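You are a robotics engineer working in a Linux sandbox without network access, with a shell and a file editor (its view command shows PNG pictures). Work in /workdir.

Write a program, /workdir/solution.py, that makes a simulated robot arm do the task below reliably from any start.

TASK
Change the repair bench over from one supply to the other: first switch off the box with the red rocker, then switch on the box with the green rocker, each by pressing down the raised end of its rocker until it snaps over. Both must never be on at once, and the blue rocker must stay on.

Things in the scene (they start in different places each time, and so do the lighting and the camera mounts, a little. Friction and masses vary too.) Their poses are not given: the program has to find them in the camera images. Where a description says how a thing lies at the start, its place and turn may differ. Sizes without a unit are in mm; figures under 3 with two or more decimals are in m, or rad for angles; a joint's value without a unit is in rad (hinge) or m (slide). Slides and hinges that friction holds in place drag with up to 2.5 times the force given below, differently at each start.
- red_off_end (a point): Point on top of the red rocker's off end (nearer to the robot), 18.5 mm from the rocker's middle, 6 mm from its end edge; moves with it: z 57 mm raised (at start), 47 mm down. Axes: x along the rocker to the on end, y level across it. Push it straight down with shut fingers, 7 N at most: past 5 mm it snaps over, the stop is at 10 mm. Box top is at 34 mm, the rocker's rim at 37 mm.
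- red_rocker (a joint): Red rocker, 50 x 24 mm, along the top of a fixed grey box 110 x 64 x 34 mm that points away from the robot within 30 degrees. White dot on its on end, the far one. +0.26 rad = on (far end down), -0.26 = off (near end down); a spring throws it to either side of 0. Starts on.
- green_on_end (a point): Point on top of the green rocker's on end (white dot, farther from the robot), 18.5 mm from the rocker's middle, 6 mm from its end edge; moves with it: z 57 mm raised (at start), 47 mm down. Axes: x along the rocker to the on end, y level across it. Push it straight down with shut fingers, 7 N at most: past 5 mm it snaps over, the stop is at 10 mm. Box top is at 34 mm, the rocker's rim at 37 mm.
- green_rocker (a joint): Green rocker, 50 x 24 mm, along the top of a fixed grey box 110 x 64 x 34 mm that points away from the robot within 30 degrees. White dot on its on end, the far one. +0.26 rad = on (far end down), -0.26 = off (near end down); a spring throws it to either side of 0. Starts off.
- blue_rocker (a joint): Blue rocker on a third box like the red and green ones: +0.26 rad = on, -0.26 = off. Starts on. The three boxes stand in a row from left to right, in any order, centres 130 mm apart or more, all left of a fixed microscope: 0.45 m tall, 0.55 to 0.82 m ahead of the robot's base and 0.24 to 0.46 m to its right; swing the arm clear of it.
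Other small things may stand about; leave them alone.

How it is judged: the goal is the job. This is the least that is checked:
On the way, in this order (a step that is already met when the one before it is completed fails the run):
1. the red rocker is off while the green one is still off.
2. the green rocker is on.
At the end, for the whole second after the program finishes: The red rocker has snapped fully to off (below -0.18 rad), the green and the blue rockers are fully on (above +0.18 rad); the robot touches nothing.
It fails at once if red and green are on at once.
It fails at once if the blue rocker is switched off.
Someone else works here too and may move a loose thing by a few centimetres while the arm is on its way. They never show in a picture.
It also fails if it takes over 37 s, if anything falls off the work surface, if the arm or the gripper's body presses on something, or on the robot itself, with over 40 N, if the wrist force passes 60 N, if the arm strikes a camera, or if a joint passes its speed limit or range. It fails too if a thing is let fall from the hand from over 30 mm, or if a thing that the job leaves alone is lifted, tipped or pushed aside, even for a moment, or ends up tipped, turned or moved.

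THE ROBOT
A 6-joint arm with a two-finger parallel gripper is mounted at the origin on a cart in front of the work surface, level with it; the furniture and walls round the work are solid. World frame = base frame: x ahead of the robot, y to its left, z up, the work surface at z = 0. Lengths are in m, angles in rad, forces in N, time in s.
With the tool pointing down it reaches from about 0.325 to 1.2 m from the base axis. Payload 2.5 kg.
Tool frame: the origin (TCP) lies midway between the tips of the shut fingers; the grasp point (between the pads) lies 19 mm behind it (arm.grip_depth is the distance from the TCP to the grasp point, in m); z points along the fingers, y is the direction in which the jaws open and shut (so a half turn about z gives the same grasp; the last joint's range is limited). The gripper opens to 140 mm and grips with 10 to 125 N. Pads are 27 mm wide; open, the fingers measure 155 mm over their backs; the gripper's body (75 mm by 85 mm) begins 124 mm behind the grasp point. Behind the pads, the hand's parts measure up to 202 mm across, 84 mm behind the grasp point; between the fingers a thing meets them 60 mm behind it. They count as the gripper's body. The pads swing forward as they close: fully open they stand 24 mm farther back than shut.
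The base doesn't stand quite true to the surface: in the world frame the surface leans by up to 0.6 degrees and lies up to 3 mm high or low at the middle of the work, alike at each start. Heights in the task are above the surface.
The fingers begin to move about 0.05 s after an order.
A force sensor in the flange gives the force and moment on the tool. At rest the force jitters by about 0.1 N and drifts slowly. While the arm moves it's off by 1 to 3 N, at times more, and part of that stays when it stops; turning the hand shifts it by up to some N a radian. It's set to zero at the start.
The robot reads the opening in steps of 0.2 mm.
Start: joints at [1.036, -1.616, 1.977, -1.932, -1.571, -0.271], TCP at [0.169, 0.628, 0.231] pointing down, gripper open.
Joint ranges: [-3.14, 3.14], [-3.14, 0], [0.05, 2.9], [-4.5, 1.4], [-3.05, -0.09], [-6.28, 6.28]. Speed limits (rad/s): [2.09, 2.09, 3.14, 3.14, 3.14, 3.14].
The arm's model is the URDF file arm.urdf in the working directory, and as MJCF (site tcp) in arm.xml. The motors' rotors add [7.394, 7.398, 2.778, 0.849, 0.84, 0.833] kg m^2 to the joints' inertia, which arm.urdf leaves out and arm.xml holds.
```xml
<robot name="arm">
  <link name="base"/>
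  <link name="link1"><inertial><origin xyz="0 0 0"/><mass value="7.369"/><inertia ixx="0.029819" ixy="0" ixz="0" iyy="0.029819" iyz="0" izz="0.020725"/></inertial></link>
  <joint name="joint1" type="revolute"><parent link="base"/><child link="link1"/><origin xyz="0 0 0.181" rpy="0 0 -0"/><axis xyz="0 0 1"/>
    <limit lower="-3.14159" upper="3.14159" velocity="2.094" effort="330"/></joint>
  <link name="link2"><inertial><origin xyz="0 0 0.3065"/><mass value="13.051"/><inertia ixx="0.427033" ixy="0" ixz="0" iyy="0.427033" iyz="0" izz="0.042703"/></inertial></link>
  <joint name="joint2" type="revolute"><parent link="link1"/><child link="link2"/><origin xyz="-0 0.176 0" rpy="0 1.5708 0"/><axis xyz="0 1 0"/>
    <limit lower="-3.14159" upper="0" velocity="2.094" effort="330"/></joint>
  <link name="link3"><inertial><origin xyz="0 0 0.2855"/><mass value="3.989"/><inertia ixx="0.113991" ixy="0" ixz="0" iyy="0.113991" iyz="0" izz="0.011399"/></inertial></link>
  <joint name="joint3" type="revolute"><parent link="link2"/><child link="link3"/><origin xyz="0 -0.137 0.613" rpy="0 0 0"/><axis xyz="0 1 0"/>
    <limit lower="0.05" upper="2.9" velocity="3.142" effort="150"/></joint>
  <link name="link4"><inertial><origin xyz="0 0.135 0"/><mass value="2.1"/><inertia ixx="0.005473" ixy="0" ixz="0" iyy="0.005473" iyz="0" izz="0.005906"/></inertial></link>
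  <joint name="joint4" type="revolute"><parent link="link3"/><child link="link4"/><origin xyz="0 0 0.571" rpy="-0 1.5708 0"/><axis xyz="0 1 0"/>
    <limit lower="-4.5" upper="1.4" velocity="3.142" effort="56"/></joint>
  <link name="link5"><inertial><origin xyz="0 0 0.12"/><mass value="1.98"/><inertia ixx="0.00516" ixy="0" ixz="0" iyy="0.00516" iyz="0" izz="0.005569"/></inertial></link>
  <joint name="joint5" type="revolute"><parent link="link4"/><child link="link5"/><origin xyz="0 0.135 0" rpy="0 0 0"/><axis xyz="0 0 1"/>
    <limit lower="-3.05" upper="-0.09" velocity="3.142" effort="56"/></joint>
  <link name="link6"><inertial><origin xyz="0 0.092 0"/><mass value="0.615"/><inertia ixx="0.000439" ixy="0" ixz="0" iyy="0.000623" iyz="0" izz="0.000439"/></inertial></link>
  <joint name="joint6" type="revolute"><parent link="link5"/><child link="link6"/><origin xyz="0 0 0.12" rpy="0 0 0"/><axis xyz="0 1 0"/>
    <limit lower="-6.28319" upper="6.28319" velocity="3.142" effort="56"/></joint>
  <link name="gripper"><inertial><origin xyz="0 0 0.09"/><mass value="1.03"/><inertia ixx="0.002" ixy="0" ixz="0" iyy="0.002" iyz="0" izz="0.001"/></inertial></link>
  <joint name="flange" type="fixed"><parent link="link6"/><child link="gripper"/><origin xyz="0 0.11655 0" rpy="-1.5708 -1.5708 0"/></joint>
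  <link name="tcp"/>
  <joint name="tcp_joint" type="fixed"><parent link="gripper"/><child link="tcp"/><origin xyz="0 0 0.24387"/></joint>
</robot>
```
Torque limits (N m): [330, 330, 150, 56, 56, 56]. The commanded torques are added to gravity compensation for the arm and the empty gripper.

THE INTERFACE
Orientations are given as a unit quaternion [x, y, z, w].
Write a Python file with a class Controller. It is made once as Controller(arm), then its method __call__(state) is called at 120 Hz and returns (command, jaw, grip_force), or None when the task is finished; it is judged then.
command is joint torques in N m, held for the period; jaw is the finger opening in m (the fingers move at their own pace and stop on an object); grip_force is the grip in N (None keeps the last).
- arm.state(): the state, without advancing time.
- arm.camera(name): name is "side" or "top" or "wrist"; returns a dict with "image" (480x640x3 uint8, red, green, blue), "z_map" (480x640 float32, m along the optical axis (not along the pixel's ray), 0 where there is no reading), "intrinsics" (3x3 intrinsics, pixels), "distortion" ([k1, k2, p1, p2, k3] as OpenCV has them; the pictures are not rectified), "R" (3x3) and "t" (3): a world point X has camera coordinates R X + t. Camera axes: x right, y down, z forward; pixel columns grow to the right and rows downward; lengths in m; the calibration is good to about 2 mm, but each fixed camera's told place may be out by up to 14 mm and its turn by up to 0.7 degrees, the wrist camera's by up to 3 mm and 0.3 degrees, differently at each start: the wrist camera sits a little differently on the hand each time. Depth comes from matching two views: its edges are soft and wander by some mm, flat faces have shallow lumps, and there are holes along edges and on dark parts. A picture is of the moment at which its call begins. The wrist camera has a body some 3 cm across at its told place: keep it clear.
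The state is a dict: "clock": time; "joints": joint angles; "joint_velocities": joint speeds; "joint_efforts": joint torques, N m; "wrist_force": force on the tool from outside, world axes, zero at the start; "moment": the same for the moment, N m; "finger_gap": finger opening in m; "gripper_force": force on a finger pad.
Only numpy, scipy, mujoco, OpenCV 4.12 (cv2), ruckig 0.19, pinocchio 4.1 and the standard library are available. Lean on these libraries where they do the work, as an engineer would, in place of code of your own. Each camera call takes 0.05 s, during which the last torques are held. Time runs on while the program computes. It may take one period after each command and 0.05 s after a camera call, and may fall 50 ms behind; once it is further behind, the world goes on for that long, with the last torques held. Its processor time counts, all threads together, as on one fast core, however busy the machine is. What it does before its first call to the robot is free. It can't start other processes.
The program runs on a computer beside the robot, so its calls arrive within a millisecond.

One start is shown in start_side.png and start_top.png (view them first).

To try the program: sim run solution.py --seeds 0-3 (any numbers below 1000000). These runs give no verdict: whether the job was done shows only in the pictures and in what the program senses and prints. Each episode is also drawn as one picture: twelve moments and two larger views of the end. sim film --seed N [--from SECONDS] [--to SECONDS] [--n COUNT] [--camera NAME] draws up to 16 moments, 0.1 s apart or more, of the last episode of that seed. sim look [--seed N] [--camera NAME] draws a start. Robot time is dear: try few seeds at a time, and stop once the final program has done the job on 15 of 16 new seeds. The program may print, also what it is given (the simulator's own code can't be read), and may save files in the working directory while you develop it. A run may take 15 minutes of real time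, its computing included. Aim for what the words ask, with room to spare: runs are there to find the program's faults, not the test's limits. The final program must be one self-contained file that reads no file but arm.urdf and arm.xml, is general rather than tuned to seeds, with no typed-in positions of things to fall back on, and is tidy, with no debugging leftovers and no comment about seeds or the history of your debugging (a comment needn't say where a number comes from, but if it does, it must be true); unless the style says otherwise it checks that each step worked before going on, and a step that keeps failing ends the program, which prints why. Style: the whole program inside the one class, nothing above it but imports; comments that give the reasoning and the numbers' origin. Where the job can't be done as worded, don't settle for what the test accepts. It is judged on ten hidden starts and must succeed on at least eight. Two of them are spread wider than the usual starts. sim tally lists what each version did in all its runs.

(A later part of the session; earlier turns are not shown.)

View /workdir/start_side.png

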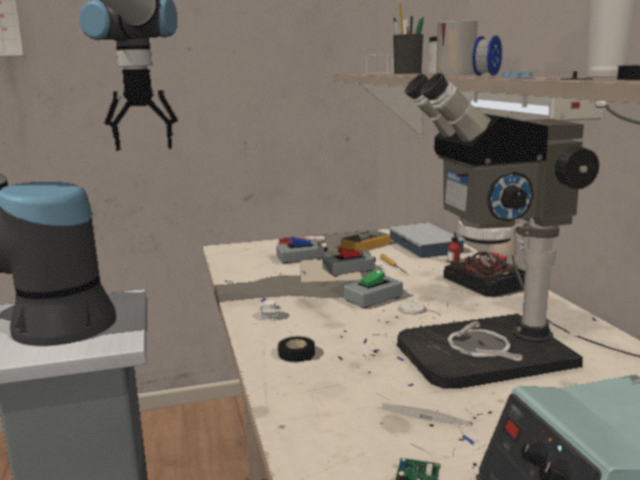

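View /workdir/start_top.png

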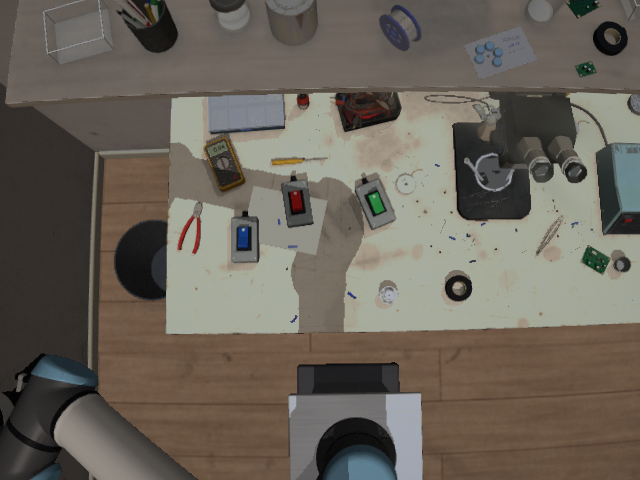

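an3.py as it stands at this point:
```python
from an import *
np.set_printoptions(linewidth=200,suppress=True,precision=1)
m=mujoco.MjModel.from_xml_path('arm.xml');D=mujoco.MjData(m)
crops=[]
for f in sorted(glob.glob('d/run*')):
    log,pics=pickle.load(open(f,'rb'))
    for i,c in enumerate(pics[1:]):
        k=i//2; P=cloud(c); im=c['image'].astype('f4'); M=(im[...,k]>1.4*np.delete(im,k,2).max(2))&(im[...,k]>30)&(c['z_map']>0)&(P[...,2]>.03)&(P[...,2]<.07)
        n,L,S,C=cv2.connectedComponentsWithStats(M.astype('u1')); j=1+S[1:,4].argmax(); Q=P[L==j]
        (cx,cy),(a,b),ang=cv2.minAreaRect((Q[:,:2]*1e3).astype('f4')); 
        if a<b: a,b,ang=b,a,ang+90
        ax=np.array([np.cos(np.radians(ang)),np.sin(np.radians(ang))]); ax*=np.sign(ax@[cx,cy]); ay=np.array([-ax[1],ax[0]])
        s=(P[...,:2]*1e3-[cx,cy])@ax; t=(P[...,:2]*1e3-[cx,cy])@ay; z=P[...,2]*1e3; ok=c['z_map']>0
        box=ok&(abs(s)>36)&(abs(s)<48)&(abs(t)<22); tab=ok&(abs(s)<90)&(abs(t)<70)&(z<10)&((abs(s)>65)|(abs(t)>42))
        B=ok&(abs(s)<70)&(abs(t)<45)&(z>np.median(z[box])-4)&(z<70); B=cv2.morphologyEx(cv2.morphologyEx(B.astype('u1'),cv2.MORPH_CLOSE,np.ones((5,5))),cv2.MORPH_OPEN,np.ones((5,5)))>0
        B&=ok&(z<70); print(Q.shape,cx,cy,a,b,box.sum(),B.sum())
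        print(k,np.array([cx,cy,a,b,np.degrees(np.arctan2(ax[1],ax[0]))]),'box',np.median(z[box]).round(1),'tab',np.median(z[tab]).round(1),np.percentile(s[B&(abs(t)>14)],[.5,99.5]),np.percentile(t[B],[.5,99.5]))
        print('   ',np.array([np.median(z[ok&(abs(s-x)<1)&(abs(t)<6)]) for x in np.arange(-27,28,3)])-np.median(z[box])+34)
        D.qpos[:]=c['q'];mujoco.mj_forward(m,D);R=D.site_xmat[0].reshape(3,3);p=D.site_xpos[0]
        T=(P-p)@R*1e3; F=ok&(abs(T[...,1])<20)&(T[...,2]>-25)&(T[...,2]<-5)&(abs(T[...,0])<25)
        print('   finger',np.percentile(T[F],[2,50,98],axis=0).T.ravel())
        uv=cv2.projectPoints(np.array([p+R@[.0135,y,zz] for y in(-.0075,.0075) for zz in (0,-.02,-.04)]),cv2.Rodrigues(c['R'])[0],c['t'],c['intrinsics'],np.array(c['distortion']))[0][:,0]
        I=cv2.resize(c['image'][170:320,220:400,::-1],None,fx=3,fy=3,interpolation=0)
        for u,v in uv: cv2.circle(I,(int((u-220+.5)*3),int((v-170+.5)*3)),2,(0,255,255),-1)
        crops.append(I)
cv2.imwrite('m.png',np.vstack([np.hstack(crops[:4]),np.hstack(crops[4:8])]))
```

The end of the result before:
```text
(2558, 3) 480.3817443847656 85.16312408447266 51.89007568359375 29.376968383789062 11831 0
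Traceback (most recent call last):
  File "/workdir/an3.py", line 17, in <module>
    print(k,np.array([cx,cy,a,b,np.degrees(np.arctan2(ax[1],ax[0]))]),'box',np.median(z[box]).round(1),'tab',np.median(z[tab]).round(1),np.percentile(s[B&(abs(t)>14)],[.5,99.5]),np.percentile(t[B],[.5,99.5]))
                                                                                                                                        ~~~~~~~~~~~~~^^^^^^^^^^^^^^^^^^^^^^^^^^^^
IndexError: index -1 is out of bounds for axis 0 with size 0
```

```bash
cd /workdir; sed -i 's/; print(Q.shape.*//; s/box=ok&/box=ok\&(z<70)\&/; s/np.median(z\[ok&(abs(s-x)/np.median(z[ok\&(z<70)\&(abs(s-x)/' an3.py; python3 an3.py 2>&1 | head -40
```

View /workdir/m.png

```text
0 [480.4  85.2  51.9  29.4  41.7] box 33.4 tab -0.4 [-53.7  52.4] [-28.1  34.6]
    [37.4 46.2 55.5 57.2 56.6 55.1 54.1 52.7 51.7 51.1 49.8 49.6 49.  48.3 47.8 47.7 47.1 44.  36.2]
   finger [ -4.   12.3  13.2 -11.7  -2.4  10.3 -24.6 -16.2  -5.6]
0 [480.   86.1  51.8  28.5  39.4] box 33.5 tab -0.2 [-54.5  51.6] [-28.7  32.9]
    [39.3 47.8 55.6 57.5 56.5 55.3 54.1 53.4 52.3 51.4 50.3 49.5 49.1 48.4 47.7 47.6 46.9 44.1 35.4]
   finger [ -5.2  12.2  12.9 -10.8  -2.4  10.9 -24.6 -15.9  -5.9]
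1 [417.7 311.4  50.4  28.6  12. ] box 34.6 tab 0.4 [-51.1  54.2] [-28.7  33.4]
    [39.1 46.4 47.4 47.6 47.8 48.3 48.4 49.  49.7 50.  50.9 52.2 52.9 54.4 56.1 57.2 55.8 46.8 37.9]
   finger [-13.1  12.1  12.9 -10.7  -3.2  13.5 -24.8 -16.1  -5.5]
1 [417.9 310.8  50.8  29.6  14. ] box 34.6 tab 0.6 [-51.   54.3] [-27.4  33.9]
    [36.2 44.5 47.1 47.6 47.8 48.3 48.7 49.1 49.5 50.4 51.7 52.8 53.3 54.8 56.1 57.  56.9 49.5 38.6]
   finger [ -3.5  11.8  12.7 -10.9  -3.3  11.1 -24.6 -15.6  -5.5]
0 [ 402.1 -184.7   52.    28.7  -56.2] box 33.1 tab -0.9 [-54.   51.1] [-30.2  32.3]
    [38.7 47.6 55.  57.5 56.5 55.7 54.3 53.2 52.  51.1 49.9 49.1 48.6 48.  47.8 47.5 46.9 44.2 35.8]
   finger [  0.7  12.1  12.9  -7.9  -1.3  10.5 -24.7 -16.3  -5.6]
0 [ 402.6 -184.9   51.4   27.6  -57.3] box 33.3 tab -0.9 [-54.4  50.9] [-29.5  31.5]
    [38.  44.7 54.3 57.7 56.7 55.2 53.9 52.4 51.1 50.5 49.4 49.  48.6 48.1 47.6 47.3 47.  44.3 35.7]
   finger [ -3.6  11.8  12.8  -9.   -0.7  13.1 -24.8 -16.3  -6. ]
1 [557.9  85.6  51.3  28.5 -12.4] box 32.7 tab -1.0 [-51.1  54.9] [-29.9  34.2]
    [35.3 42.1 47.  47.5 48.  48.4 48.8 49.2 49.4 50.  51.1 52.2 53.4 54.9 56.5 57.2 57.  52.3 42. ]
   finger [ -3.7  11.5  13.1  -7.8  -0.7  13.1 -24.6 -16.3  -6. ]
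1 [557.9  85.9  52.1  28.2 -11.5] box 32.7 tab -1.0 [-51.5  53.9] [-29.2  32.1]
    [34.9 43.  46.9 47.3 47.8 48.3 48.5 49.  49.4 50.  51.1 52.3 53.1 54.4 55.9 57.  57.1 48.8 37.8]
   finger [ -5.7  11.7  13.   -8.7  -0.5  13.8 -24.5 -16.5  -5.4]
```

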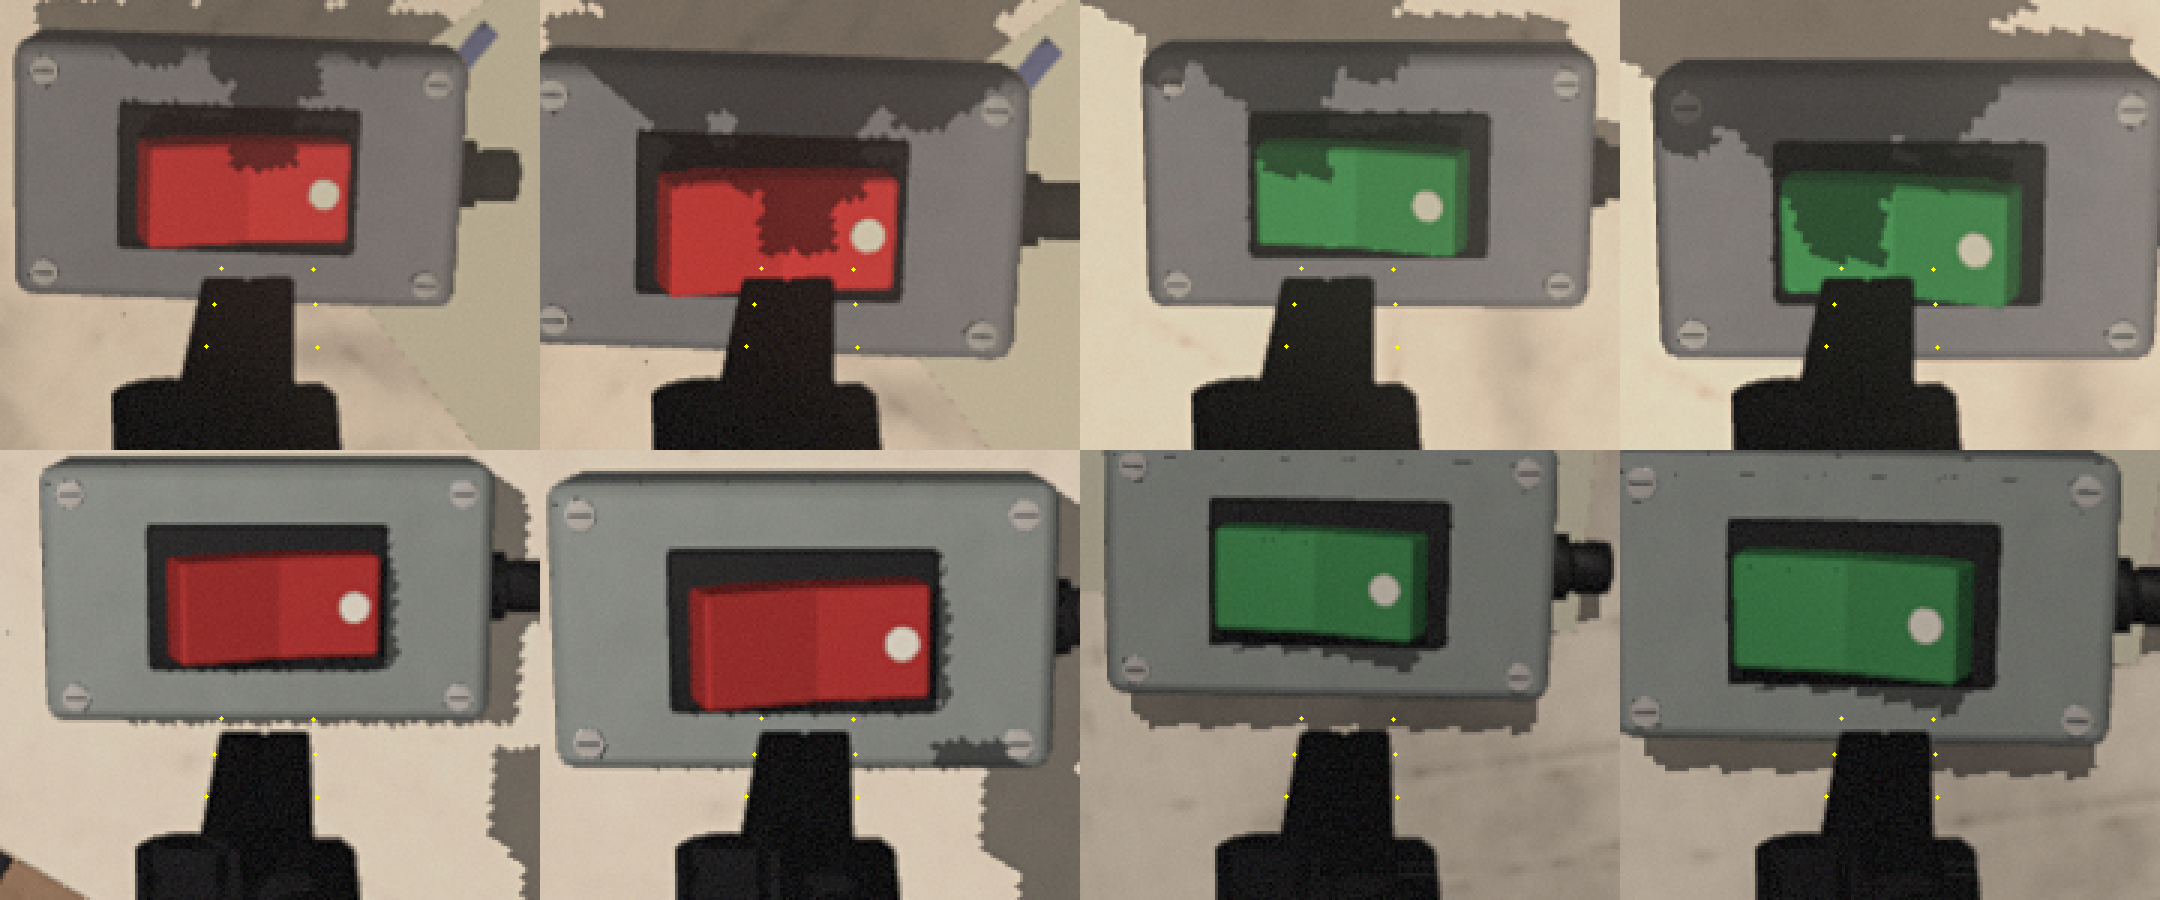

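```bash
cd /workdir; cat > solution.py <<'E'
from types import SimpleNamespace

import cv2
import mujoco
import numpy as np
from ruckig import InputParameter, Ruckig, Synchronization, Trajectory


class Controller:
    """Switches the red rocker off, then the green one on.

    The top camera finds the rockers roughly. For each one the wrist camera then measures
    place and tilt, the shut fingers press the raised end under force watch, and the wrist
    camera checks the new tilt. Green is not touched until red has been seen to be off.

    The job is a generator that yields one command per control period. The tool always
    points down, so a pose is (radius, azimuth, height, yaw) about the base axis: a straight
    line in these swings round the base and never reaches out farther than its two ends,
    which keeps the arm away from the microscope and the shelf. Units are m, rad, N and s.
    """

    class Failure(Exception):
        """A step that cannot be made to work; the text says why."""

    PERIOD = 1 / 120
    TRIES = 3
    CHANNEL = {"red": 0, "green": 1}

    # From the task sheet. Heights are above the bench.
    ROCKER_SIZE = np.array([0.050, 0.024])
    BOX_TOP = 0.034
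    RAISED_END = 0.057
    LEVER = 0.0185
    FULL_TILT = 0.18
    MAX_PUSH = 7.0

    # Speed and acceleration limits of a pose's four parts. The base joint is the busiest
    # and runs at under half its limit.
    TRAVEL = ([0.3, 0.8, 0.2, 1.2], [0.8, 1.5, 0.6, 3.0])
    # The force reading is disturbed by motion, so the press creeps at 6 mm/s.
    CREEP = ([0.3, 0.8, 0.006, 1.2], [0.8, 1.5, 0.05, 3.0])

    def __init__(self, arm):
        self.arm = arm
        self.model = mujoco.MjModel.from_xml_path("arm.xml")
        self.data = mujoco.MjData(self.model)
        self.integral = np.zeros(6)
        self.tip_offsets = []
        self.state = self.pose = self.joints = None
        self.job = self.run()

    def __call__(self, state):
        self.state = state
        torque = next(self.job, None)
        # The fingers stay shut throughout, firmly enough to make one rigid tip.
        return None if torque is None else (torque, 0.0, 40.0)

    # ---------------------------------------------------------------- the job

    def run(self):
        self.joints = np.array(self.state["joints"])
        place, axes, _ = self.kinematics(self.joints)
        self.pose = self.make_pose(place[:2], place[2], np.arctan2(axes[1, 0], axes[0, 0]))
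        try:
            red = yield from self.find("top", "red")
            green = yield from self.find("top", "green")
            yield from self.switch(red, wanted=-1)
            yield from self.switch(green, wanted=+1)
            print("Done: red is off and green is on.")
        except self.Failure as reason:
            print(f"Stopped: {reason}")
        yield from self.hold(0.2)

    def switch(self, rocker, wanted):
        """Throw a rocker to on (wanted = +1) or off (-1); ends with the hand well above it."""
        rocker = yield from self.inspect(rocker)
        presses = 0
        while wanted * rocker.tilt < self.FULL_TILT:
            if presses == self.TRIES:
                raise self.Failure(f"the {rocker.colour} rocker is at {rocker.tilt:+.2f} rad "
                                   f"after {presses} presses.")
            outcome = yield from self.press(rocker, wanted, presses)
            presses += 1
            rocker = yield from self.inspect(rocker)
            print(f"{rocker.colour}: {outcome}; now at {rocker.tilt:+.2f} rad.")

    def inspect(self, rocker):
        """Measure a rocker with the wrist camera, moving until it is seen from the right spot."""
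        for _ in range(self.TRIES):
            # The hand is turned so that the camera is on the left, away from the microscope.
            # From 0.16 m up and 20 mm to the right the fingers hide none of the rocker.
            spot = rocker.centre - 0.020 * self.left_of(rocker.along)
            yield from self.move(self.hand_pose(rocker, spot, 0.16))
            yield from self.hold(0.15)
            seen = yield from self.find("wrist", rocker.colour, near=rocker.centre)
            if np.linalg.norm(seen.centre - rocker.centre) < 0.005:
                return seen
            rocker = seen
        raise self.Failure(f"the views of the {rocker.colour} rocker do not agree.")

    def press(self, rocker, wanted, earlier_presses):
        """Push the raised end straight down, lift off again, and say how it went."""
        # A tilted rocker's outline lies 1.3 mm toward its low end (measured against the box).
        spot = rocker.centre + wanted * (self.LEVER + 0.0013) * rocker.along
        raised = rocker.box_top + self.RAISED_END - self.BOX_TOP
        # The flat tip meets the end edge, 2 mm above the press point; the camera's height
        # may be 3 mm out; 3 mm more lets the creep get steady before the touch.
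        above = self.hand_pose(rocker, spot, raised + 0.008)
        yield from self.move(self.hand_pose(rocker, spot, raised + 0.025))
        yield from self.move(above)
        yield from self.hold(0.2)

        # Travel and turning leave an offset in the force reading: zero it here, at rest.
        readings = []
        for torque in self.hold(0.2):
            readings.append(self.state["wrist_force"][2])
            yield torque
        zero = np.mean(readings)

        touch, peak, outcome = None, 0.0, "felt no snap"
        stroke = 0.0085 + 0.001 * earlier_presses
        for torque in self.move(self.hand_pose(rocker, spot, raised - 0.013), self.CREEP):
            yield torque
            readings.append(self.state["wrist_force"][2])
            force = np.mean(readings[-3:]) - zero
            peak = max(peak, force)
            if touch is None and force > 1.0:
                touch = self.pose[2]
            if force > self.MAX_PUSH - 0.5:
                outcome = "stopped at the force limit"
                break
            if touch is not None and touch - self.pose[2] > stroke:
                outcome = "pressed"
                break
        yield from self.move(self.hand_pose(rocker, spot, raised + 0.025))
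        return f"{outcome}, peak {peak:.1f} N"

    def hand_pose(self, rocker, spot, height):
        """The shut tip is 15 x 27 mm; its short side goes along the rocker, so it covers one end only."""
        return self.make_pose(spot, height, np.arctan2(rocker.along[1], rocker.along[0]) + np.pi / 2)

    @staticmethod
    def make_pose(spot, height, yaw):
        return np.array([np.hypot(*spot), np.arctan2(spot[1], spot[0]), height, yaw])

    @staticmethod
    def left_of(direction):
        return np.array([-direction[1], direction[0]])

    # ----------------------------------------------------------------- seeing

    def find(self, camera, colour, near=None):
        """The best match for a rocker in a fresh picture. The arm must be at rest."""
        for _ in range(self.TRIES):
            picture = self.arm.camera(camera)
            if camera == "wrist":
                picture = self.align_to_fingers(picture)
            rockers = self.rockers_in(picture, colour)
            yield from self.hold(0.1)
            if near is not None:
                # The top camera's told pose can put a thing 31 mm out (14 mm, 0.7 deg at 1.4 m).
                rockers = [r for r in rockers if np.linalg.norm(r.centre - near) < 0.06]
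            if rockers:
                return min(rockers, key=lambda r: r.misfit)
        raise self.Failure(f"the {camera} camera shows no {colour} rocker.")

    def align_to_fingers(self, picture):
        """Correct the wrist camera's told place along the jaw axis, where the aim matters most.

        The shut pads are centred on the tool axis, so any offset they show is the camera's.
        """
        place, axes, _ = self.kinematics(self.state["joints"])
        tip = picture["intrinsics"] @ (picture["R"] @ place + picture["t"])
        points, _ = self.points_around(picture, tip[:2] / tip[2], 50)
        x, y, z = ((points - place) @ axes).T
        pads = (abs(x) < 0.020) & (abs(y) < 0.020) & (-0.035 < z) & (z < -0.005)
        if pads.sum() > 200:
            self.tip_offsets.append(np.median(y[pads]))
        offset = np.median(self.tip_offsets) if self.tip_offsets else 0.0
        return {**picture, "t": picture["t"] + picture["R"] @ (offset * axes[:, 1])}

    def rockers_in(self, picture, colour):
        """All patches of the colour that are shaped like a rocker on its box."""
        channels = list(cv2.split(cv2.blur(picture["image"], (2, 2), anchor=(0, 0))))
        channels = list(cv2.split(picture["image"]))
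        own = channels.pop(self.CHANNEL[colour]).astype(np.float32)
        # A ratio does not change in shadow; the 8 counts keep noise on black things out.
        ratio = own / (np.maximum(*channels) + np.float32(8))
        rockers = []
        # The light's tint varies, so cut at two levels and let the shape decide.
        for level in (1.2, 1.45):
            count, labels, stats, middles = cv2.connectedComponentsWithStats((ratio > level).astype(np.uint8))
            for label in range(1, count):
                left, top, width, height, area = stats[label]
                if area < 60:
                    continue
                window = np.s_[top:top + height, left:left + width]
                depths = picture["z_map"][window][labels[window] == label]
                if np.count_nonzero(depths) < area / 2:
                    continue
                pixel = np.median(depths[depths > 0]) / picture["intrinsics"][0, 0]
                if not 0.5 < area * pixel**2 / self.ROCKER_SIZE.prod() < 1.8:
                    continue
                points, where = self.points_around(picture, middles[label], 0.075 / pixel)
                rocker = self.measure(points, labels[where] == label)
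                if rocker is not None:
                    rocker.colour = colour
                    rockers.append(rocker)
        return rockers

    def measure(self, points, coloured):
        """Place, direction and tilt of a coloured patch, or None if it is no rocker on a box."""
        z = points[:, 2]
        level = np.median(z[coloured])
        # Soft depth edges smear some rocker pixels up onto the fingers or down to the bench.
        patch = points[coloured & (abs(z - level) < 0.018), :2]
        if len(patch) < 30:
            return None
        centre, size, angle = cv2.minAreaRect(patch.astype(np.float32))
        angle = np.radians(angle + (90 if size[0] < size[1] else 0))
        along = np.array([np.cos(angle), np.sin(angle)])
        # The on end is the one farther from the robot.
        along *= np.sign(along @ centre)
        u = (points[:, :2] - centre) @ along
        v = abs((points[:, :2] - centre) @ self.left_of(along))

        # The box is 110 x 64 mm. Points far above the rocker are the fingers.
        low = z < level + 0.018
        regions = (low & (abs(u) > 0.036) & (abs(u) < 0.048) & (v < 0.022),
                   low & (abs(u) < 0.050) & (v > 0.042) & (v < 0.065),
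                   low & (abs(u + 0.014) < 0.004) & (v < 0.007),
                   low & (abs(u - 0.014) < 0.004) & (v < 0.007))
        if min(region.sum() for region in regions) < 5:
            return None
        box_top, bench, off_end, on_end = (np.median(z[region]) for region in regions)

        # The rocker's middle stands about 17 mm above the box (measured).
        errors = np.r_[sorted(size, reverse=True) - self.ROCKER_SIZE,
                       box_top - bench - self.BOX_TOP, level - box_top - 0.017]
        if abs(errors).max() > 0.013 or abs(bench) > 0.05:
            return None
        return SimpleNamespace(centre=np.array(centre), along=along, box_top=box_top,
                               tilt=np.arctan2(off_end - on_end, 0.028), misfit=np.linalg.norm(errors))

    @staticmethod
    def points_around(picture, middle, reach):
        """World points of the pixels with depth in a square window, and their (rows, columns)."""
        left, top = np.maximum(middle - reach, 0).astype(int)
        right, bottom = np.maximum(middle + reach, 0).astype(int)
        rows, columns = np.nonzero(picture["z_map"][top:bottom, left:right])
        rows, columns = rows + top, columns + left
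        if len(rows) == 0:
            return np.zeros((0, 3)), (rows, columns)
        rays = cv2.undistortPoints(np.c_[columns, rows].astype(float)[:, None],
                                   picture["intrinsics"], np.array(picture["distortion"]))[:, 0]
        seen = np.c_[rays, np.ones(len(rays))] * picture["z_map"][rows, columns, None]
        return (seen - picture["t"]) @ picture["R"], (rows, columns)

    # ----------------------------------------------------------------- moving

    def move(self, goal, limits=TRAVEL):
        """Follow a jerk-limited straight line in pose space."""
        request = InputParameter(4)
        request.current_position, request.target_position = list(self.pose), list(goal)
        request.max_velocity, request.max_acceleration = limits
        # Acceleration builds up over 1/6 s, which keeps the wrist force reading quiet.
        request.max_jerk = [6 * limit for limit in limits[1]]
        request.synchronization = Synchronization.Phase
        path = Trajectory(4)
        Ruckig(4).calculate(request, path)

        before = now = self.joints
        for clock in np.arange(0, path.duration + 2 * self.PERIOD, self.PERIOD):
            pose = np.array(path.at_time(min(clock, path.duration))[0])
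            after = self.solve(pose, now)
            self.pose, self.joints = pose, after
            yield self.servo(now, (after - before) / (2 * self.PERIOD),
                             (after - 2 * now + before) / self.PERIOD**2)
            before, now = now, after
            # Tracking is normally within 0.001 rad, so ten times that means an obstacle.
            if abs(before - self.state["joints"]).max() > 0.03:
                self.joints = np.array(self.state["joints"])
                raise self.Failure("the arm is being held back from its path.")

    def hold(self, duration):
        for _ in range(round(duration / self.PERIOD)):
            yield self.servo(self.joints, np.zeros(6), np.zeros(6))

    def servo(self, joints, speeds, accelerations):
        """Computed torque with PID; the integral takes up joint friction."""
        # 30 rad/s is a quarter of the control rate: stiff, and still well damped.
        rate = 30.0
        error = joints - self.state["joints"]
        self.integral = np.clip(self.integral + rate**3 / 4 * error * self.PERIOD, -3, 3)
        data = self.data
        data.qpos[:] = self.state["joints"]
        data.qvel[:] = data.qacc[:] = 0
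        mujoco.mj_inverse(self.model, data)
        gravity = data.qfrc_inverse.copy()
        data.qvel[:] = speeds
        data.qacc[:] = (accelerations + rate**2 * error + self.integral
                        + 1.8 * rate * (speeds - self.state["joint_velocities"]))
        mujoco.mj_inverse(self.model, data)
        # The robot adds gravity compensation itself.
        return data.qfrc_inverse - gravity

    def solve(self, pose, joints):
        """Joints for a pose, by Newton steps from nearby joints."""
        radius, azimuth, height, yaw = pose
        goal = np.array([radius * np.cos(azimuth), radius * np.sin(azimuth), height])
        goal_axes = np.array([[np.cos(yaw), np.sin(yaw), 0], [np.sin(yaw), -np.cos(yaw), 0], [0, 0, -1]])
        for _ in range(2):
            place, axes, jacobian = self.kinematics(joints)
            turn = np.cross(axes.T, goal_axes.T).sum(axis=0) / 2
            joints = joints + np.linalg.solve(jacobian, np.r_[goal - place, turn])
        return joints

    def kinematics(self, joints):
        """The TCP's place, its axes (as columns) and its Jacobian."""
        self.data.qpos[:] = joints
        mujoco.mj_kinematics(self.model, self.data)
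        mujoco.mj_comPos(self.model, self.data)
        tcp = self.data.site("tcp")
        jacobian = np.zeros((6, 6))
        mujoco.mj_jacSite(self.model, self.data, jacobian[:3], jacobian[3:], tcp.id)
        return tcp.xpos.copy(), tcp.xmat.reshape(3, 3).copy(), jacobian
E
sed -i '/cv2.blur/d' solution.py
python3 - <<'E'
s=open('solution.py').read()
s=s.replace("""        try:
            red =""","""        # The start pose leans a little; level the goal before following any path.
        self.joints = self.solve(self.pose, self.joints)
        try:
            red =""")
open('solution.py','w').write(s)
E
cat > wrap.txt <<'E'

import pickle, time
Base=Controller
class Controller(Base):
    def __init__(s,arm):
        s.L=[];s.P=[];s.Rk=[]; super().__init__(arm)
    def __call__(s,st):
        r=super().__call__(st)
        s.L.append(np.r_[st['clock'],s.pose,s.kinematics(st['joints'])[0],st['wrist_force'],s.joints-st['joints']])
        if r is None: pickle.dump((np.array(s.L),s.P,s.Rk,s.tip_offsets),open('d/log_%d.pkl'%time.time_ns(),'wb'))
        return r
    def rockers_in(s,p,c):
        t=time.process_time(); r=super().rockers_in(p,c); t=time.process_time()-t
        s.P.append((p,c)); s.Rk.append(r)
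        print('  t=%.1f cpu %.0fms'%(s.state['clock'],t*1e3),c,[(np.round(k.centre*1e3,1).tolist(),round(float(np.degrees(np.arctan2(*k.along[::-1]))),1),round(float(k.box_top*1e3),1),round(float(k.tilt),2),round(float(k.misfit*1e3),1)) for k in r],np.round(np.array(s.tip_offsets[-1:])*1e3,1))
        return r
E
cat > off.py <<'E'
import pickle,glob,time,numpy as np
from solution import Controller
C=Controller(None)
for f in sorted(glob.glob('d/start*')):
    p=pickle.load(open(f,'rb'))['top']
    for c in('red','green'):
        t=time.time();r=C.rockers_in(p,c);print(c,round(time.time()-t,3),[(k.centre.round(3),round(k.misfit,4),round(k.tilt,2)) for k in r])
for f in sorted(glob.glob('d/run*')):
    for i,p in enumerate(pickle.load(open(f,'rb'))[1][1:]):
        c=('red','green')[i//2];t=time.time();r=C.rockers_in(p,c);print(c,round(time.time()-t,3),[(k.centre.round(4),round(k.misfit,4),round(k.tilt,2)) for k in r])
E
python3 off.py
```

```text
red 0.033 [(array([0.429, 0.073]), np.float64(0.005), np.float64(0.2)), (array([0.429, 0.073]), np.float64(0.0043), np.float64(0.19))]
green 0.005 [(array([0.619, 0.139]), np.float64(0.0064), np.float64(-0.26)), (array([0.619, 0.138]), np.float64(0.0056), np.float64(-0.25))]
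red 0.021 [(array([ 0.415, -0.18 ]), np.float64(0.0035), np.float64(0.18)), (array([ 0.415, -0.18 ]), np.float64(0.0026), np.float64(0.21))]
green 0.005 [(array([0.568, 0.092]), np.float64(0.0061), np.float64(-0.31)), (array([0.568, 0.092]), np.float64(0.0064), np.float64(-0.32))]
red 0.016 [(array([0.473, 0.108]), np.float64(0.0064), np.float64(0.3)), (array([0.473, 0.108]), np.float64(0.006), np.float64(0.28))]
green 0.005 [(array([0.412, 0.334]), np.float64(0.0072), np.float64(-0.28)), (array([0.411, 0.334]), np.float64(0.0067), np.float64(-0.27))]
red 0.023 [(array([0.4804, 0.0852]), np.float64(0.006), np.float64(0.27)), (array([0.4804, 0.0853]), np.float64(0.0054), np.float64(0.27))]
red 0.024 [(array([0.48 , 0.086]), np.float64(0.0047), np.float64(0.28)), (array([0.4801, 0.086 ]), np.float64(0.0045), np.float64(0.28))]
green 0.018 [(array([0.4177, 0.3114]), np.float64(0.005), np.float64(-0.26)), (array([0.4167, 0.3108]), np.float64(0.0049), np.float64(-0.25))]
green 0.024 [(array([0.4182, 0.3107]), np.float64(0.0058), np.float64(-0.27)), (array([0.4167, 0.3101]), np.float64(0.0056), np.float64(-0.24))]
red 0.017 [(array([ 0.4021, -0.1847]), np.float64(0.0052), np.float64(0.3)), (array([ 0.4025, -0.1851]), np.float64(0.0044), np.float64(0.29))]
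red 0.024 [(array([ 0.4026, -0.1849]), np.float64(0.0042), np.float64(0.29)), (array([ 0.4026, -0.1849]), np.float64(0.0039), np.float64(0.29))]
green 0.016 [(array([0.558, 0.086]), np.float64(0.0041), np.float64(-0.27)), (array([0.5568, 0.0864]), np.float64(0.0042), np.float64(-0.26))]
green 0.02 [(array([0.5578, 0.0859]), np.float64(0.0048), np.float64(-0.26)), (array([0.5566, 0.0868]), np.float64(0.0038), np.float64(-0.24))]
```

```bash
cd /workdir; cat solution.py wrap.txt > dbg.py; sim run dbg.py --seeds 1-2; cat > fz.py <<'E'
import pickle,glob,numpy as np,cv2,sys
fs=sorted(glob.glob('d/log*'))[-int(sys.argv[1]):]; ims=[]
for f in fs:
    L,P,Rk,_=pickle.load(open(f,'rb'))
    low=L[:,3]<0.0665+ (Rk[2][0].box_top-.034)
    idx=np.nonzero(low)[0]; segs=np.split(idx,np.nonzero(np.diff(idx)>1)[0]+1); row=[]
    for s in segs[:2]:
        I=np.full((300,800,3),255,'u1'); z=L[s,7]*1e3; F=L[s,8:11]-L[s[:40],8:11].mean(0); b=z.argmin()
        for n in range(-2,9): cv2.line(I,(0,240-n*28),(800,240-n*28),(200,200,200) if n else (0,0,0))
        for zz in range(46,69,2): cv2.putText(I,str(zz),(int((68-zz)*35),295),0,.4,(0,0,0))
        for k,c in ((0,(255,180,180)),(1,(150,220,150)),(2,(0,0,255))):
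            cv2.polylines(I,[np.c_[(68-z[:b])*35,240-F[:b,k]*28].astype('i4')],False,c)
        cv2.polylines(I,[np.c_[(68-z[b:])*35,240-F[b:,2]*28].astype('i4')],False,(200,0,200))
        row.append(I)
    ims.append(np.hstack(row)); print(np.abs(L[:,11:]).max())
cv2.imwrite('m.png',np.vstack(ims))
E
python3 fz.py 2
```

View /workdir/m.png

```text
seed 1: ran (19.55 s)
  peaks (forces smoothed over 0.04 s; joint_speed as a share of its limit): {'wrist_N': 6.76, 'joint_speed': 0.49}
  printed:
      t=0.0 cpu 20ms red [([472.5, 108.4], 38.1, 25.9, 0.3, 6.4), ([472.8, 108.3], 38.1, 25.9, 0.28, 6.0)] []
      t=0.1 cpu 8ms green [([411.6, 334.0], 14.0, 29.1, -0.39, 7.4), ([411.4, 334.2], 13.6, 29.1, -0.4, 7.1)] []
      t=2.6 cpu 28ms red [([482.8, 87.4], 41.3, 33.2, 0.27, 6.4), ([482.8, 87.5], 40.4, 33.2, 0.27, 5.7)] [-3.2]
      t=3.4 cpu 24ms red [([482.2, 88.0], 37.4, 33.4, 0.29, 4.3), ([482.5, 88.0], 37.8, 33.4, 0.28, 3.6)] [-2.5]
      t=8.2 cpu 24ms red [([481.7, 87.8], 38.9, 33.4, 0.28, 4.3), ([482.0, 87.8], 38.8, 33.4, 0.28, 3.5)] [-2.7]
    red: stopped at the force limit, peak 6.9 N; now at +0.28 rad.
      t=13.1 cpu 24ms red [([482.0, 87.9], 39.5, 33.4, 0.27, 4.3), ([482.2, 87.9], 38.2, 33.4, 0.27, 3.6)] [-2.8]
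    red: stopped at the force limit, peak 6.8 N; now at +0.27 rad.
      t=17.9 cpu 24ms red [([481.8, 87.8], 39.8, 33.4, 0.27, 4.4), ([481.9, 87.7], 39.8, 33.4, 0.27, 3.9)] [-2.8]
    red: stopped at the force limit, peak 6.7 N; now at +0.27 rad.
    Stopped: the red rocker is at +0.27 rad after 3 presses.
seed 2: ran (20.17 s)
  peaks (forces smoothed over 0.04 s; joint_speed as a share of its limit): {'wrist_N': 7.41, 'joint_speed': 0.42}
  printed:
      t=0.0 cpu 20ms red [([415.2, -180.2], -59.6, 48.3, 0.18, 3.5), ([414.7, -179.7], -58.6, 48.2, 0.21, 2.6)] []
      t=0.1 cpu 8ms green [([569.4, 92.1], -9.2, 50.5, -0.33, 4.7), ([568.4, 91.3], -8.9, 50.8, -0.3, 5.0)] []
      t=3.4 cpu 32ms red [([402.1, -185.6], -58.0, 33.2, 0.29, 5.9), ([402.0, -185.6], -57.5, 33.2, 0.29, 5.7)] [-0.4]
      t=4.1 cpu 24ms red [([402.5, -185.4], -57.8, 33.2, 0.28, 3.8), ([402.5, -185.0], -57.1, 33.2, 0.28, 3.3)] [0.5]
      t=8.9 cpu 24ms red [([401.9, -185.3], -58.0, 33.2, 0.29, 5.0), ([401.9, -185.3], -57.9, 33.2, 0.29, 4.9)] [0.1]
    red: stopped at the force limit, peak 7.3 N; now at +0.29 rad.
      t=13.7 cpu 28ms red [([402.7, -185.1], -59.1, 33.1, 0.29, 3.4), ([403.0, -185.0], -57.6, 33.2, 0.29, 3.1)] [-1.6]
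    red: stopped at the force limit, peak 6.6 N; now at +0.29 rad.
      t=18.5 cpu 20ms red [([403.1, -185.5], -57.7, 33.2, 0.29, 4.0), ([403.0, -185.5], -57.7, 33.2, 0.28, 3.7)] [-1.8]
    red: stopped at the force limit, peak 7.3 N; now at +0.28 rad.
    Stopped: the red rocker is at +0.28 rad after 3 presses.
seed 1 drawn, picture: /workdir/pics/film_7_1.png
seed 2 drawn, picture: /workdir/pics/film_7_2.png
2 run
0.0128266141172374
0.007304506697293767
```

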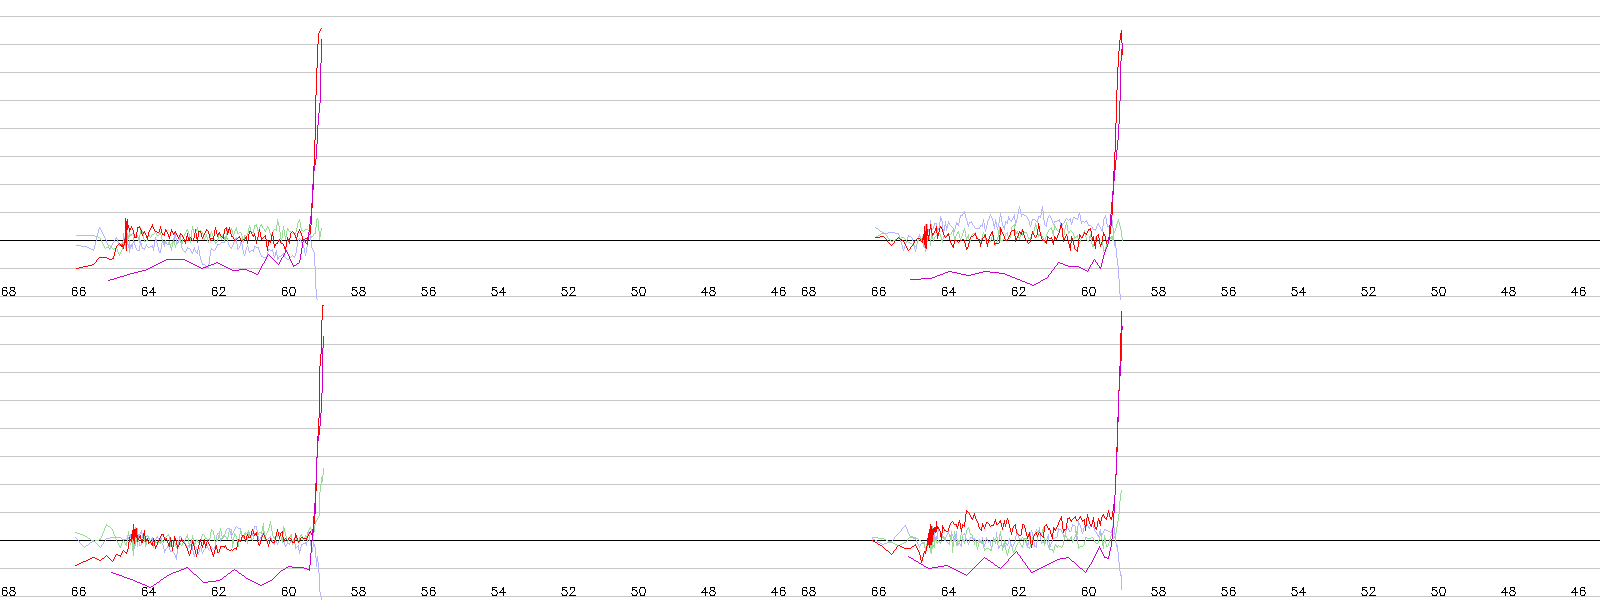

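```bash
cd /workdir; cat > f2.py <<'E'
import pickle,glob,numpy as np
np.set_printoptions(precision=2,suppress=True,linewidth=150)
for f in sorted(glob.glob('d/log*'))[-2:]:
    L,P,Rk,_=pickle.load(open(f,'rb')); k=Rk[3][0]; a=k.along; l=np.array([-a[1],a[0]])
    i=np.argmax((L[:,10]>4)&(L[:,3]<.065)); F0=L[i-40:i-20,8:11].mean(0)
    for j in range(i-8,i+14):
        F=L[j,8:11]-F0; print(np.array([L[j,0],L[j,3]*1e3,L[j,7]*1e3,(L[j,5:7]-k.centre)@a*1e3,F[:2]@a,F[:2]@l,F[2]]))
    print()
E
python3 f2.py; sim film --seed 2 --from 5.8 --to 7.2 --n 4 --camera wrist
```

```text
[  6.45  59.3   59.34 -19.52   0.14  -0.18  -0.11]
[  6.46  59.25  59.28 -19.53  -0.1    0.07  -0.01]
[  6.47  59.2   59.23 -19.54   0.21  -0.17  -0.02]
[  6.47  59.15  59.18 -19.53   0.47  -0.39   0.11]
[  6.48  59.1   59.13 -19.54   0.38  -0.49   0.2 ]
[  6.49  59.05  59.09 -19.53  -0.02  -0.33   0.74]
[  6.5   59.    59.05 -19.53  -0.12  -0.2    2.03]
[  6.51  58.95  59.03 -19.51  -0.12  -0.12   3.13]
[  6.52  58.9   59.   -19.5   -0.84   0.48   3.92]
[  6.53  58.85  58.97 -19.49  -0.85   0.45   4.71]
[  6.53  58.8   58.95 -19.48  -1.13   1.26   5.55]
[  6.54  58.75  58.93 -19.47  -1.45   1.6    6.65]
[  6.55  58.7   58.9  -19.47  -1.49   1.5    7.26]
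[  6.56  58.7   58.86 -19.46  -2.04   1.12   7.4 ]
[  6.57  58.7   58.82 -19.48  -2.05   1.59   7.51]
[  6.58  58.7   58.81 -19.5   -2.72   1.81   7.11]
[  6.58  58.71  58.81 -19.51  -2.55   1.32   6.93]
[  6.59  58.72  58.81 -19.54  -1.96   1.42   6.67]
[  6.6   58.74  58.83 -19.55  -1.5    1.5    5.83]
[  6.61  58.78  58.85 -19.55  -1.36   1.29   5.  ]
[  6.62  58.82  58.89 -19.56  -1.24   1.04   4.28]
[  6.62  58.88  58.92 -19.56  -0.34   1.05   3.8 ]

[  7.13  59.18  59.23 -20.17  -0.02  -0.34  -0.05]
[  7.14  59.13  59.18 -20.17  -0.02   0.21   0.1 ]
[  7.15  59.08  59.13 -20.18  -0.31  -0.08   0.22]
[  7.16  59.03  59.08 -20.17  -0.31  -0.42   0.04]
[  7.17  58.98  59.03 -20.18  -0.06  -0.18   0.28]
[  7.17  58.93  58.99 -20.18  -0.58  -0.1    1.01]
[  7.18  58.88  58.95 -20.16  -0.94  -0.65   2.33]
[  7.19  58.83  58.92 -20.14  -0.84  -0.29   3.33]
[  7.2   58.78  58.88 -20.12  -1.34  -0.88   4.57]
[  7.21  58.73  58.86 -20.1   -2.13  -0.85   5.89]
[  7.22  58.68  58.82 -20.09  -2.79  -0.82   6.78]
[  7.22  58.63  58.82 -20.05  -3.04  -1.06   7.26]
[  7.23  58.63  58.79 -20.04  -3.05  -1.32   8.29]
[  7.24  58.63  58.75 -20.05  -3.46  -1.09   8.29]
[  7.25  58.64  58.75 -20.06  -4.11  -1.41   6.9 ]
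[  7.26  58.64  58.75 -20.08  -3.67  -1.14   7.17]
[  7.27  58.65  58.77 -20.07  -3.59  -1.06   6.88]
[  7.28  58.68  58.77 -20.09  -2.92  -1.04   6.71]
[  7.28  58.71  58.8  -20.1   -2.84  -1.19   5.64]
[  7.29  58.75  58.83 -20.11  -2.26  -1.05   4.7 ]
[  7.3   58.81  58.87 -20.12  -1.66  -0.57   3.77]
[  7.31  58.89  58.93 -20.12  -1.02  -0.53   3.33]

picture: /workdir/pics/part_0_2.png
```

```bash
cd /workdir; python3 - <<'E'
s=open('solution.py').read()
a=s.index("    def press("); b=s.index("    def hand_pose")
s=s[:a]+'''    def press(self, rocker, wanted):
        """Push the raised end down, lift off again, and say how it went.

        The pivot is below the rocker's top, so the end swings outward as it sinks. The pads
        grip it, and on a rigid vertical path that friction takes the push over 7 N. So the tip
        rides outward with the end and yields to side force: the push itself stays vertical.
        """
        outward = wanted * rocker.along
        # The flat tip first meets the end edge: 22 mm from the outline's middle and 26 mm above
        # the box (both measured). Aiming at the press point puts that edge well under the tip.
        spot = rocker.centre + self.LEVER * outward
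        edge = rocker.box_top + 0.026
        # The camera's told height may be 3 mm out.
        height = edge + 0.005
        yield from self.move(self.hand_pose(rocker, spot, height))
        yield from self.hold(0.15)

        # Travel and turning leave an offset in the force reading: zero it here, at rest.
        readings = []
        for torque in self.hold(0.2):
            readings.append(self.state["wrist_force"])
            yield torque
        zero = np.mean(readings, axis=0)

        touch, peak, velocity = None, 0.0, np.zeros(3)
        deadline = self.state["clock"] + 8.0
        while True:
            force = self.state["wrist_force"] - zero
            peak = max(peak, force[2])
            if touch is None and force[2] > 1.5:
                touch = height
            if touch is None and height < edge - 0.009:
                outcome = "felt nothing"
                break
            if touch is not None and touch - height > 0.008:
                outcome = "pressed"
                break
            if self.state["clock"] > deadline:
                outcome = "would not give"
                break
            sink = 0.0007 * (self.MAX_PUSH - 0.7 - force[2])
            slide = np.zeros(2)
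            if touch is not None:
                slope = np.interp(touch - height, [0, 0.006], [0.9, 0.55])
                slide = slope * sink * outward + 0.0005 * force[:2]
            velocity += 0.5 * (np.r_[slide, -sink] - velocity)
            spot = spot + velocity[:2] * self.PERIOD
            height += velocity[2] * self.PERIOD
            yield self.follow(self.hand_pose(rocker, spot, height))
        yield from self.move(self.hand_pose(rocker, spot, edge + 0.010))
        return f"{outcome}, peak {peak:.1f} N"

'''+s[b:]
s=s.replace("self.press(rocker, wanted, presses)","self.press(rocker, wanted)")
a=s.index("        before = now = self.joints"); b=s.index("    def servo")
s=s[:a]+'''        for clock in np.arange(0, path.duration + self.PERIOD, self.PERIOD):
            yield self.follow(np.array(path.at_time(min(clock, path.duration))[0]))

    def hold(self, duration):
        for _ in range(round(duration / self.PERIOD)):
            yield self.follow(self.pose)

    def follow(self, pose):
        """Torques for one period, given the path's next pose; differences give the feedforward."""
        before, now, after = self.joints_before, self.joints, self.solve(pose, self.joints)
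        self.pose, self.joints_before, self.joints = pose, now, after
        return self.servo(now, (after - before) / (2 * self.PERIOD),
                          (after - 2 * now + before) / self.PERIOD**2)

'''+s[b:]
s=s.replace("def move(self, goal, limits=TRAVEL)","def move(self, goal)").replace("request.max_acceleration = limits","request.max_acceleration = self.SPEED, self.ACCELERATION").replace("in limits[1]]","in self.ACCELERATION]")
a=s.index("    TRAVEL ="); b=s.index("\n    def __init__")
s=s[:a]+"    SPEED = [0.3, 0.8, 0.2, 1.2]\n    ACCELERATION = [0.8, 1.5, 0.6, 3.0]\n"+s[b:]
s=s.replace("self.joints = self.solve(self.pose, self.joints)","self.joints = self.joints_before = self.solve(self.pose, self.joints)").replace("self.state = self.pose = self.joints = None","self.state = self.pose = self.joints = self.joints_before = None").replace("    RAISED_END = 0.057\n","")
open('solution.py','w').write(s)
E
sed -i 's/F=L\[s,8:11\]-L\[s\[:40\],8:11\].mean(0);/F=L[s,8:11]-L[s[20:55],8:11].mean(0); k_=Rk[2 if s is segs[0] else -1][0]; a=k_.along*(-1 if k_.colour=="red" else 1); F[:,:2]=F[:,:2]@np.array([a,[-a[1],a[0]]]).T; print(k_.colour,"box",round(k_.box_top*1e3,1),"touch",z[np.argmax(F[:,2]>1.5)].round(1),"low",z.min().round(1),"out",((L[s[z.argmin()],5:7]-L[s[50],5:7])@a*1e3).round(1),"Fz",F[:,2].max().round(1),"dur",round(len(s)\/120,1));/; s/0.0665/0.068/' fz.py
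cat solution.py wrap.txt > dbg.py; sim run dbg.py --seeds 1-2; python3 fz.py 2
```

View /workdir/m.png

```text
seed 1: ran (22.98 s)
  peaks (forces smoothed over 0.04 s; joint_speed as a share of its limit): {'wrist_N': 5.06, 'joint_speed': 0.49}
  printed:
      t=0.0 cpu 19ms red [([472.5, 108.4], 38.1, 25.9, 0.3, 6.4), ([472.8, 108.3], 38.1, 25.9, 0.28, 6.0)] []
      t=0.1 cpu 8ms green [([411.6, 334.0], 14.0, 29.1, -0.39, 7.4), ([411.4, 334.2], 13.6, 29.1, -0.4, 7.1)] []
      t=2.6 cpu 24ms red [([482.8, 86.7], 38.8, 33.3, 0.27, 6.4), ([482.7, 86.9], 40.4, 33.3, 0.27, 5.9)] [-2.8]
      t=3.4 cpu 24ms red [([482.0, 88.1], 40.2, 33.4, 0.29, 4.0), ([482.1, 88.2], 38.1, 33.4, 0.29, 3.1)] [-3.1]
      t=11.2 cpu 24ms red [([479.3, 85.9], 34.9, 33.4, -0.26, 4.9), ([479.3, 85.8], 34.6, 33.4, -0.26, 4.5)] [-3.3]
    red: pressed, peak 5.0 N; now at -0.26 rad.
      t=12.8 cpu 20ms green [([420.9, 311.9], 13.0, 34.5, -0.25, 4.6), ([419.7, 311.3], 13.1, 34.5, -0.24, 5.0)] [-2.2]
      t=13.7 cpu 12ms green [([420.1, 312.7], 12.7, 34.5, -0.27, 2.6)] [-3.3]
      t=21.3 cpu 13ms green [([424.4, 313.2], 14.2, 34.4, 0.29, 3.3)] [-2.7]
    green: pressed, peak 5.3 N; now at +0.29 rad.
    Done: red is off and green is on.
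seed 2: ran (22.75 s)
  peaks (forces smoothed over 0.04 s; joint_speed as a share of its limit): {'wrist_N': 5.12, 'joint_speed': 0.45}
  printed:
      t=0.0 cpu 27ms red [([415.2, -180.2], -59.6, 48.3, 0.18, 3.5), ([414.7, -179.7], -58.6, 48.2, 0.21, 2.6)] []
      t=0.1 cpu 4ms green [([569.4, 92.1], -9.2, 50.5, -0.33, 4.7), ([568.4, 91.3], -8.9, 50.8, -0.3, 5.0)] []
      t=3.4 cpu 32ms red [([402.3, -184.9], -55.2, 33.0, 0.3, 5.7), ([402.5, -184.9], -54.5, 33.0, 0.29, 5.4)] [0.1]
      t=4.2 cpu 20ms red [([402.6, -185.2], -57.0, 33.2, 0.29, 4.1), ([402.7, -185.2], -57.0, 33.2, 0.29, 3.4)] [0.3]
      t=11.5 cpu 28ms red [([400.4, -181.9], -59.4, 33.1, -0.27, 4.1), ([400.4, -181.9], -59.6, 33.1, -0.27, 3.9)] [-0.5]
    red: pressed, peak 5.5 N; now at -0.27 rad.
      t=13.3 cpu 24ms green [([558.0, 85.6], -11.1, 32.6, -0.26, 4.7), ([556.7, 86.2], -13.1, 32.6, -0.25, 4.6)] [-0.2]
      t=14.1 cpu 24ms green [([558.3, 85.7], -10.6, 32.8, -0.27, 3.7), ([558.0, 86.2], -10.0, 32.8, -0.26, 2.9)] [-0.6]
      t=21.1 cpu 23ms green [([562.1, 85.5], -9.1, 32.7, 0.29, 2.9), ([562.2, 85.6], -9.1, 32.7, 0.29, 2.1)] [0.4]
    green: pressed, peak 3.8 N; now at +0.29 rad.
    Done: red is off and green is on.
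seed 1 drawn, picture: /workdir/pics/film_9_1.png
seed 2 drawn, picture: /workdir/pics/film_9_2.png
2 run
red box 33.0 touch 59.0 low 50.9 out 5.9 Fz 5.5 dur 5.1
green box 32.7 touch 58.2 low 50.1 out 6.1 Fz 4.0 dur 4.8
0.007908532441051719
red box 33.3 touch 59.1 low 51.0 out 6.1 Fz 5.0 dur 5.5
green box 34.4 touch 59.9 low 51.8 out 6.1 Fz 5.3 dur 5.3
0.012826435303303407
```

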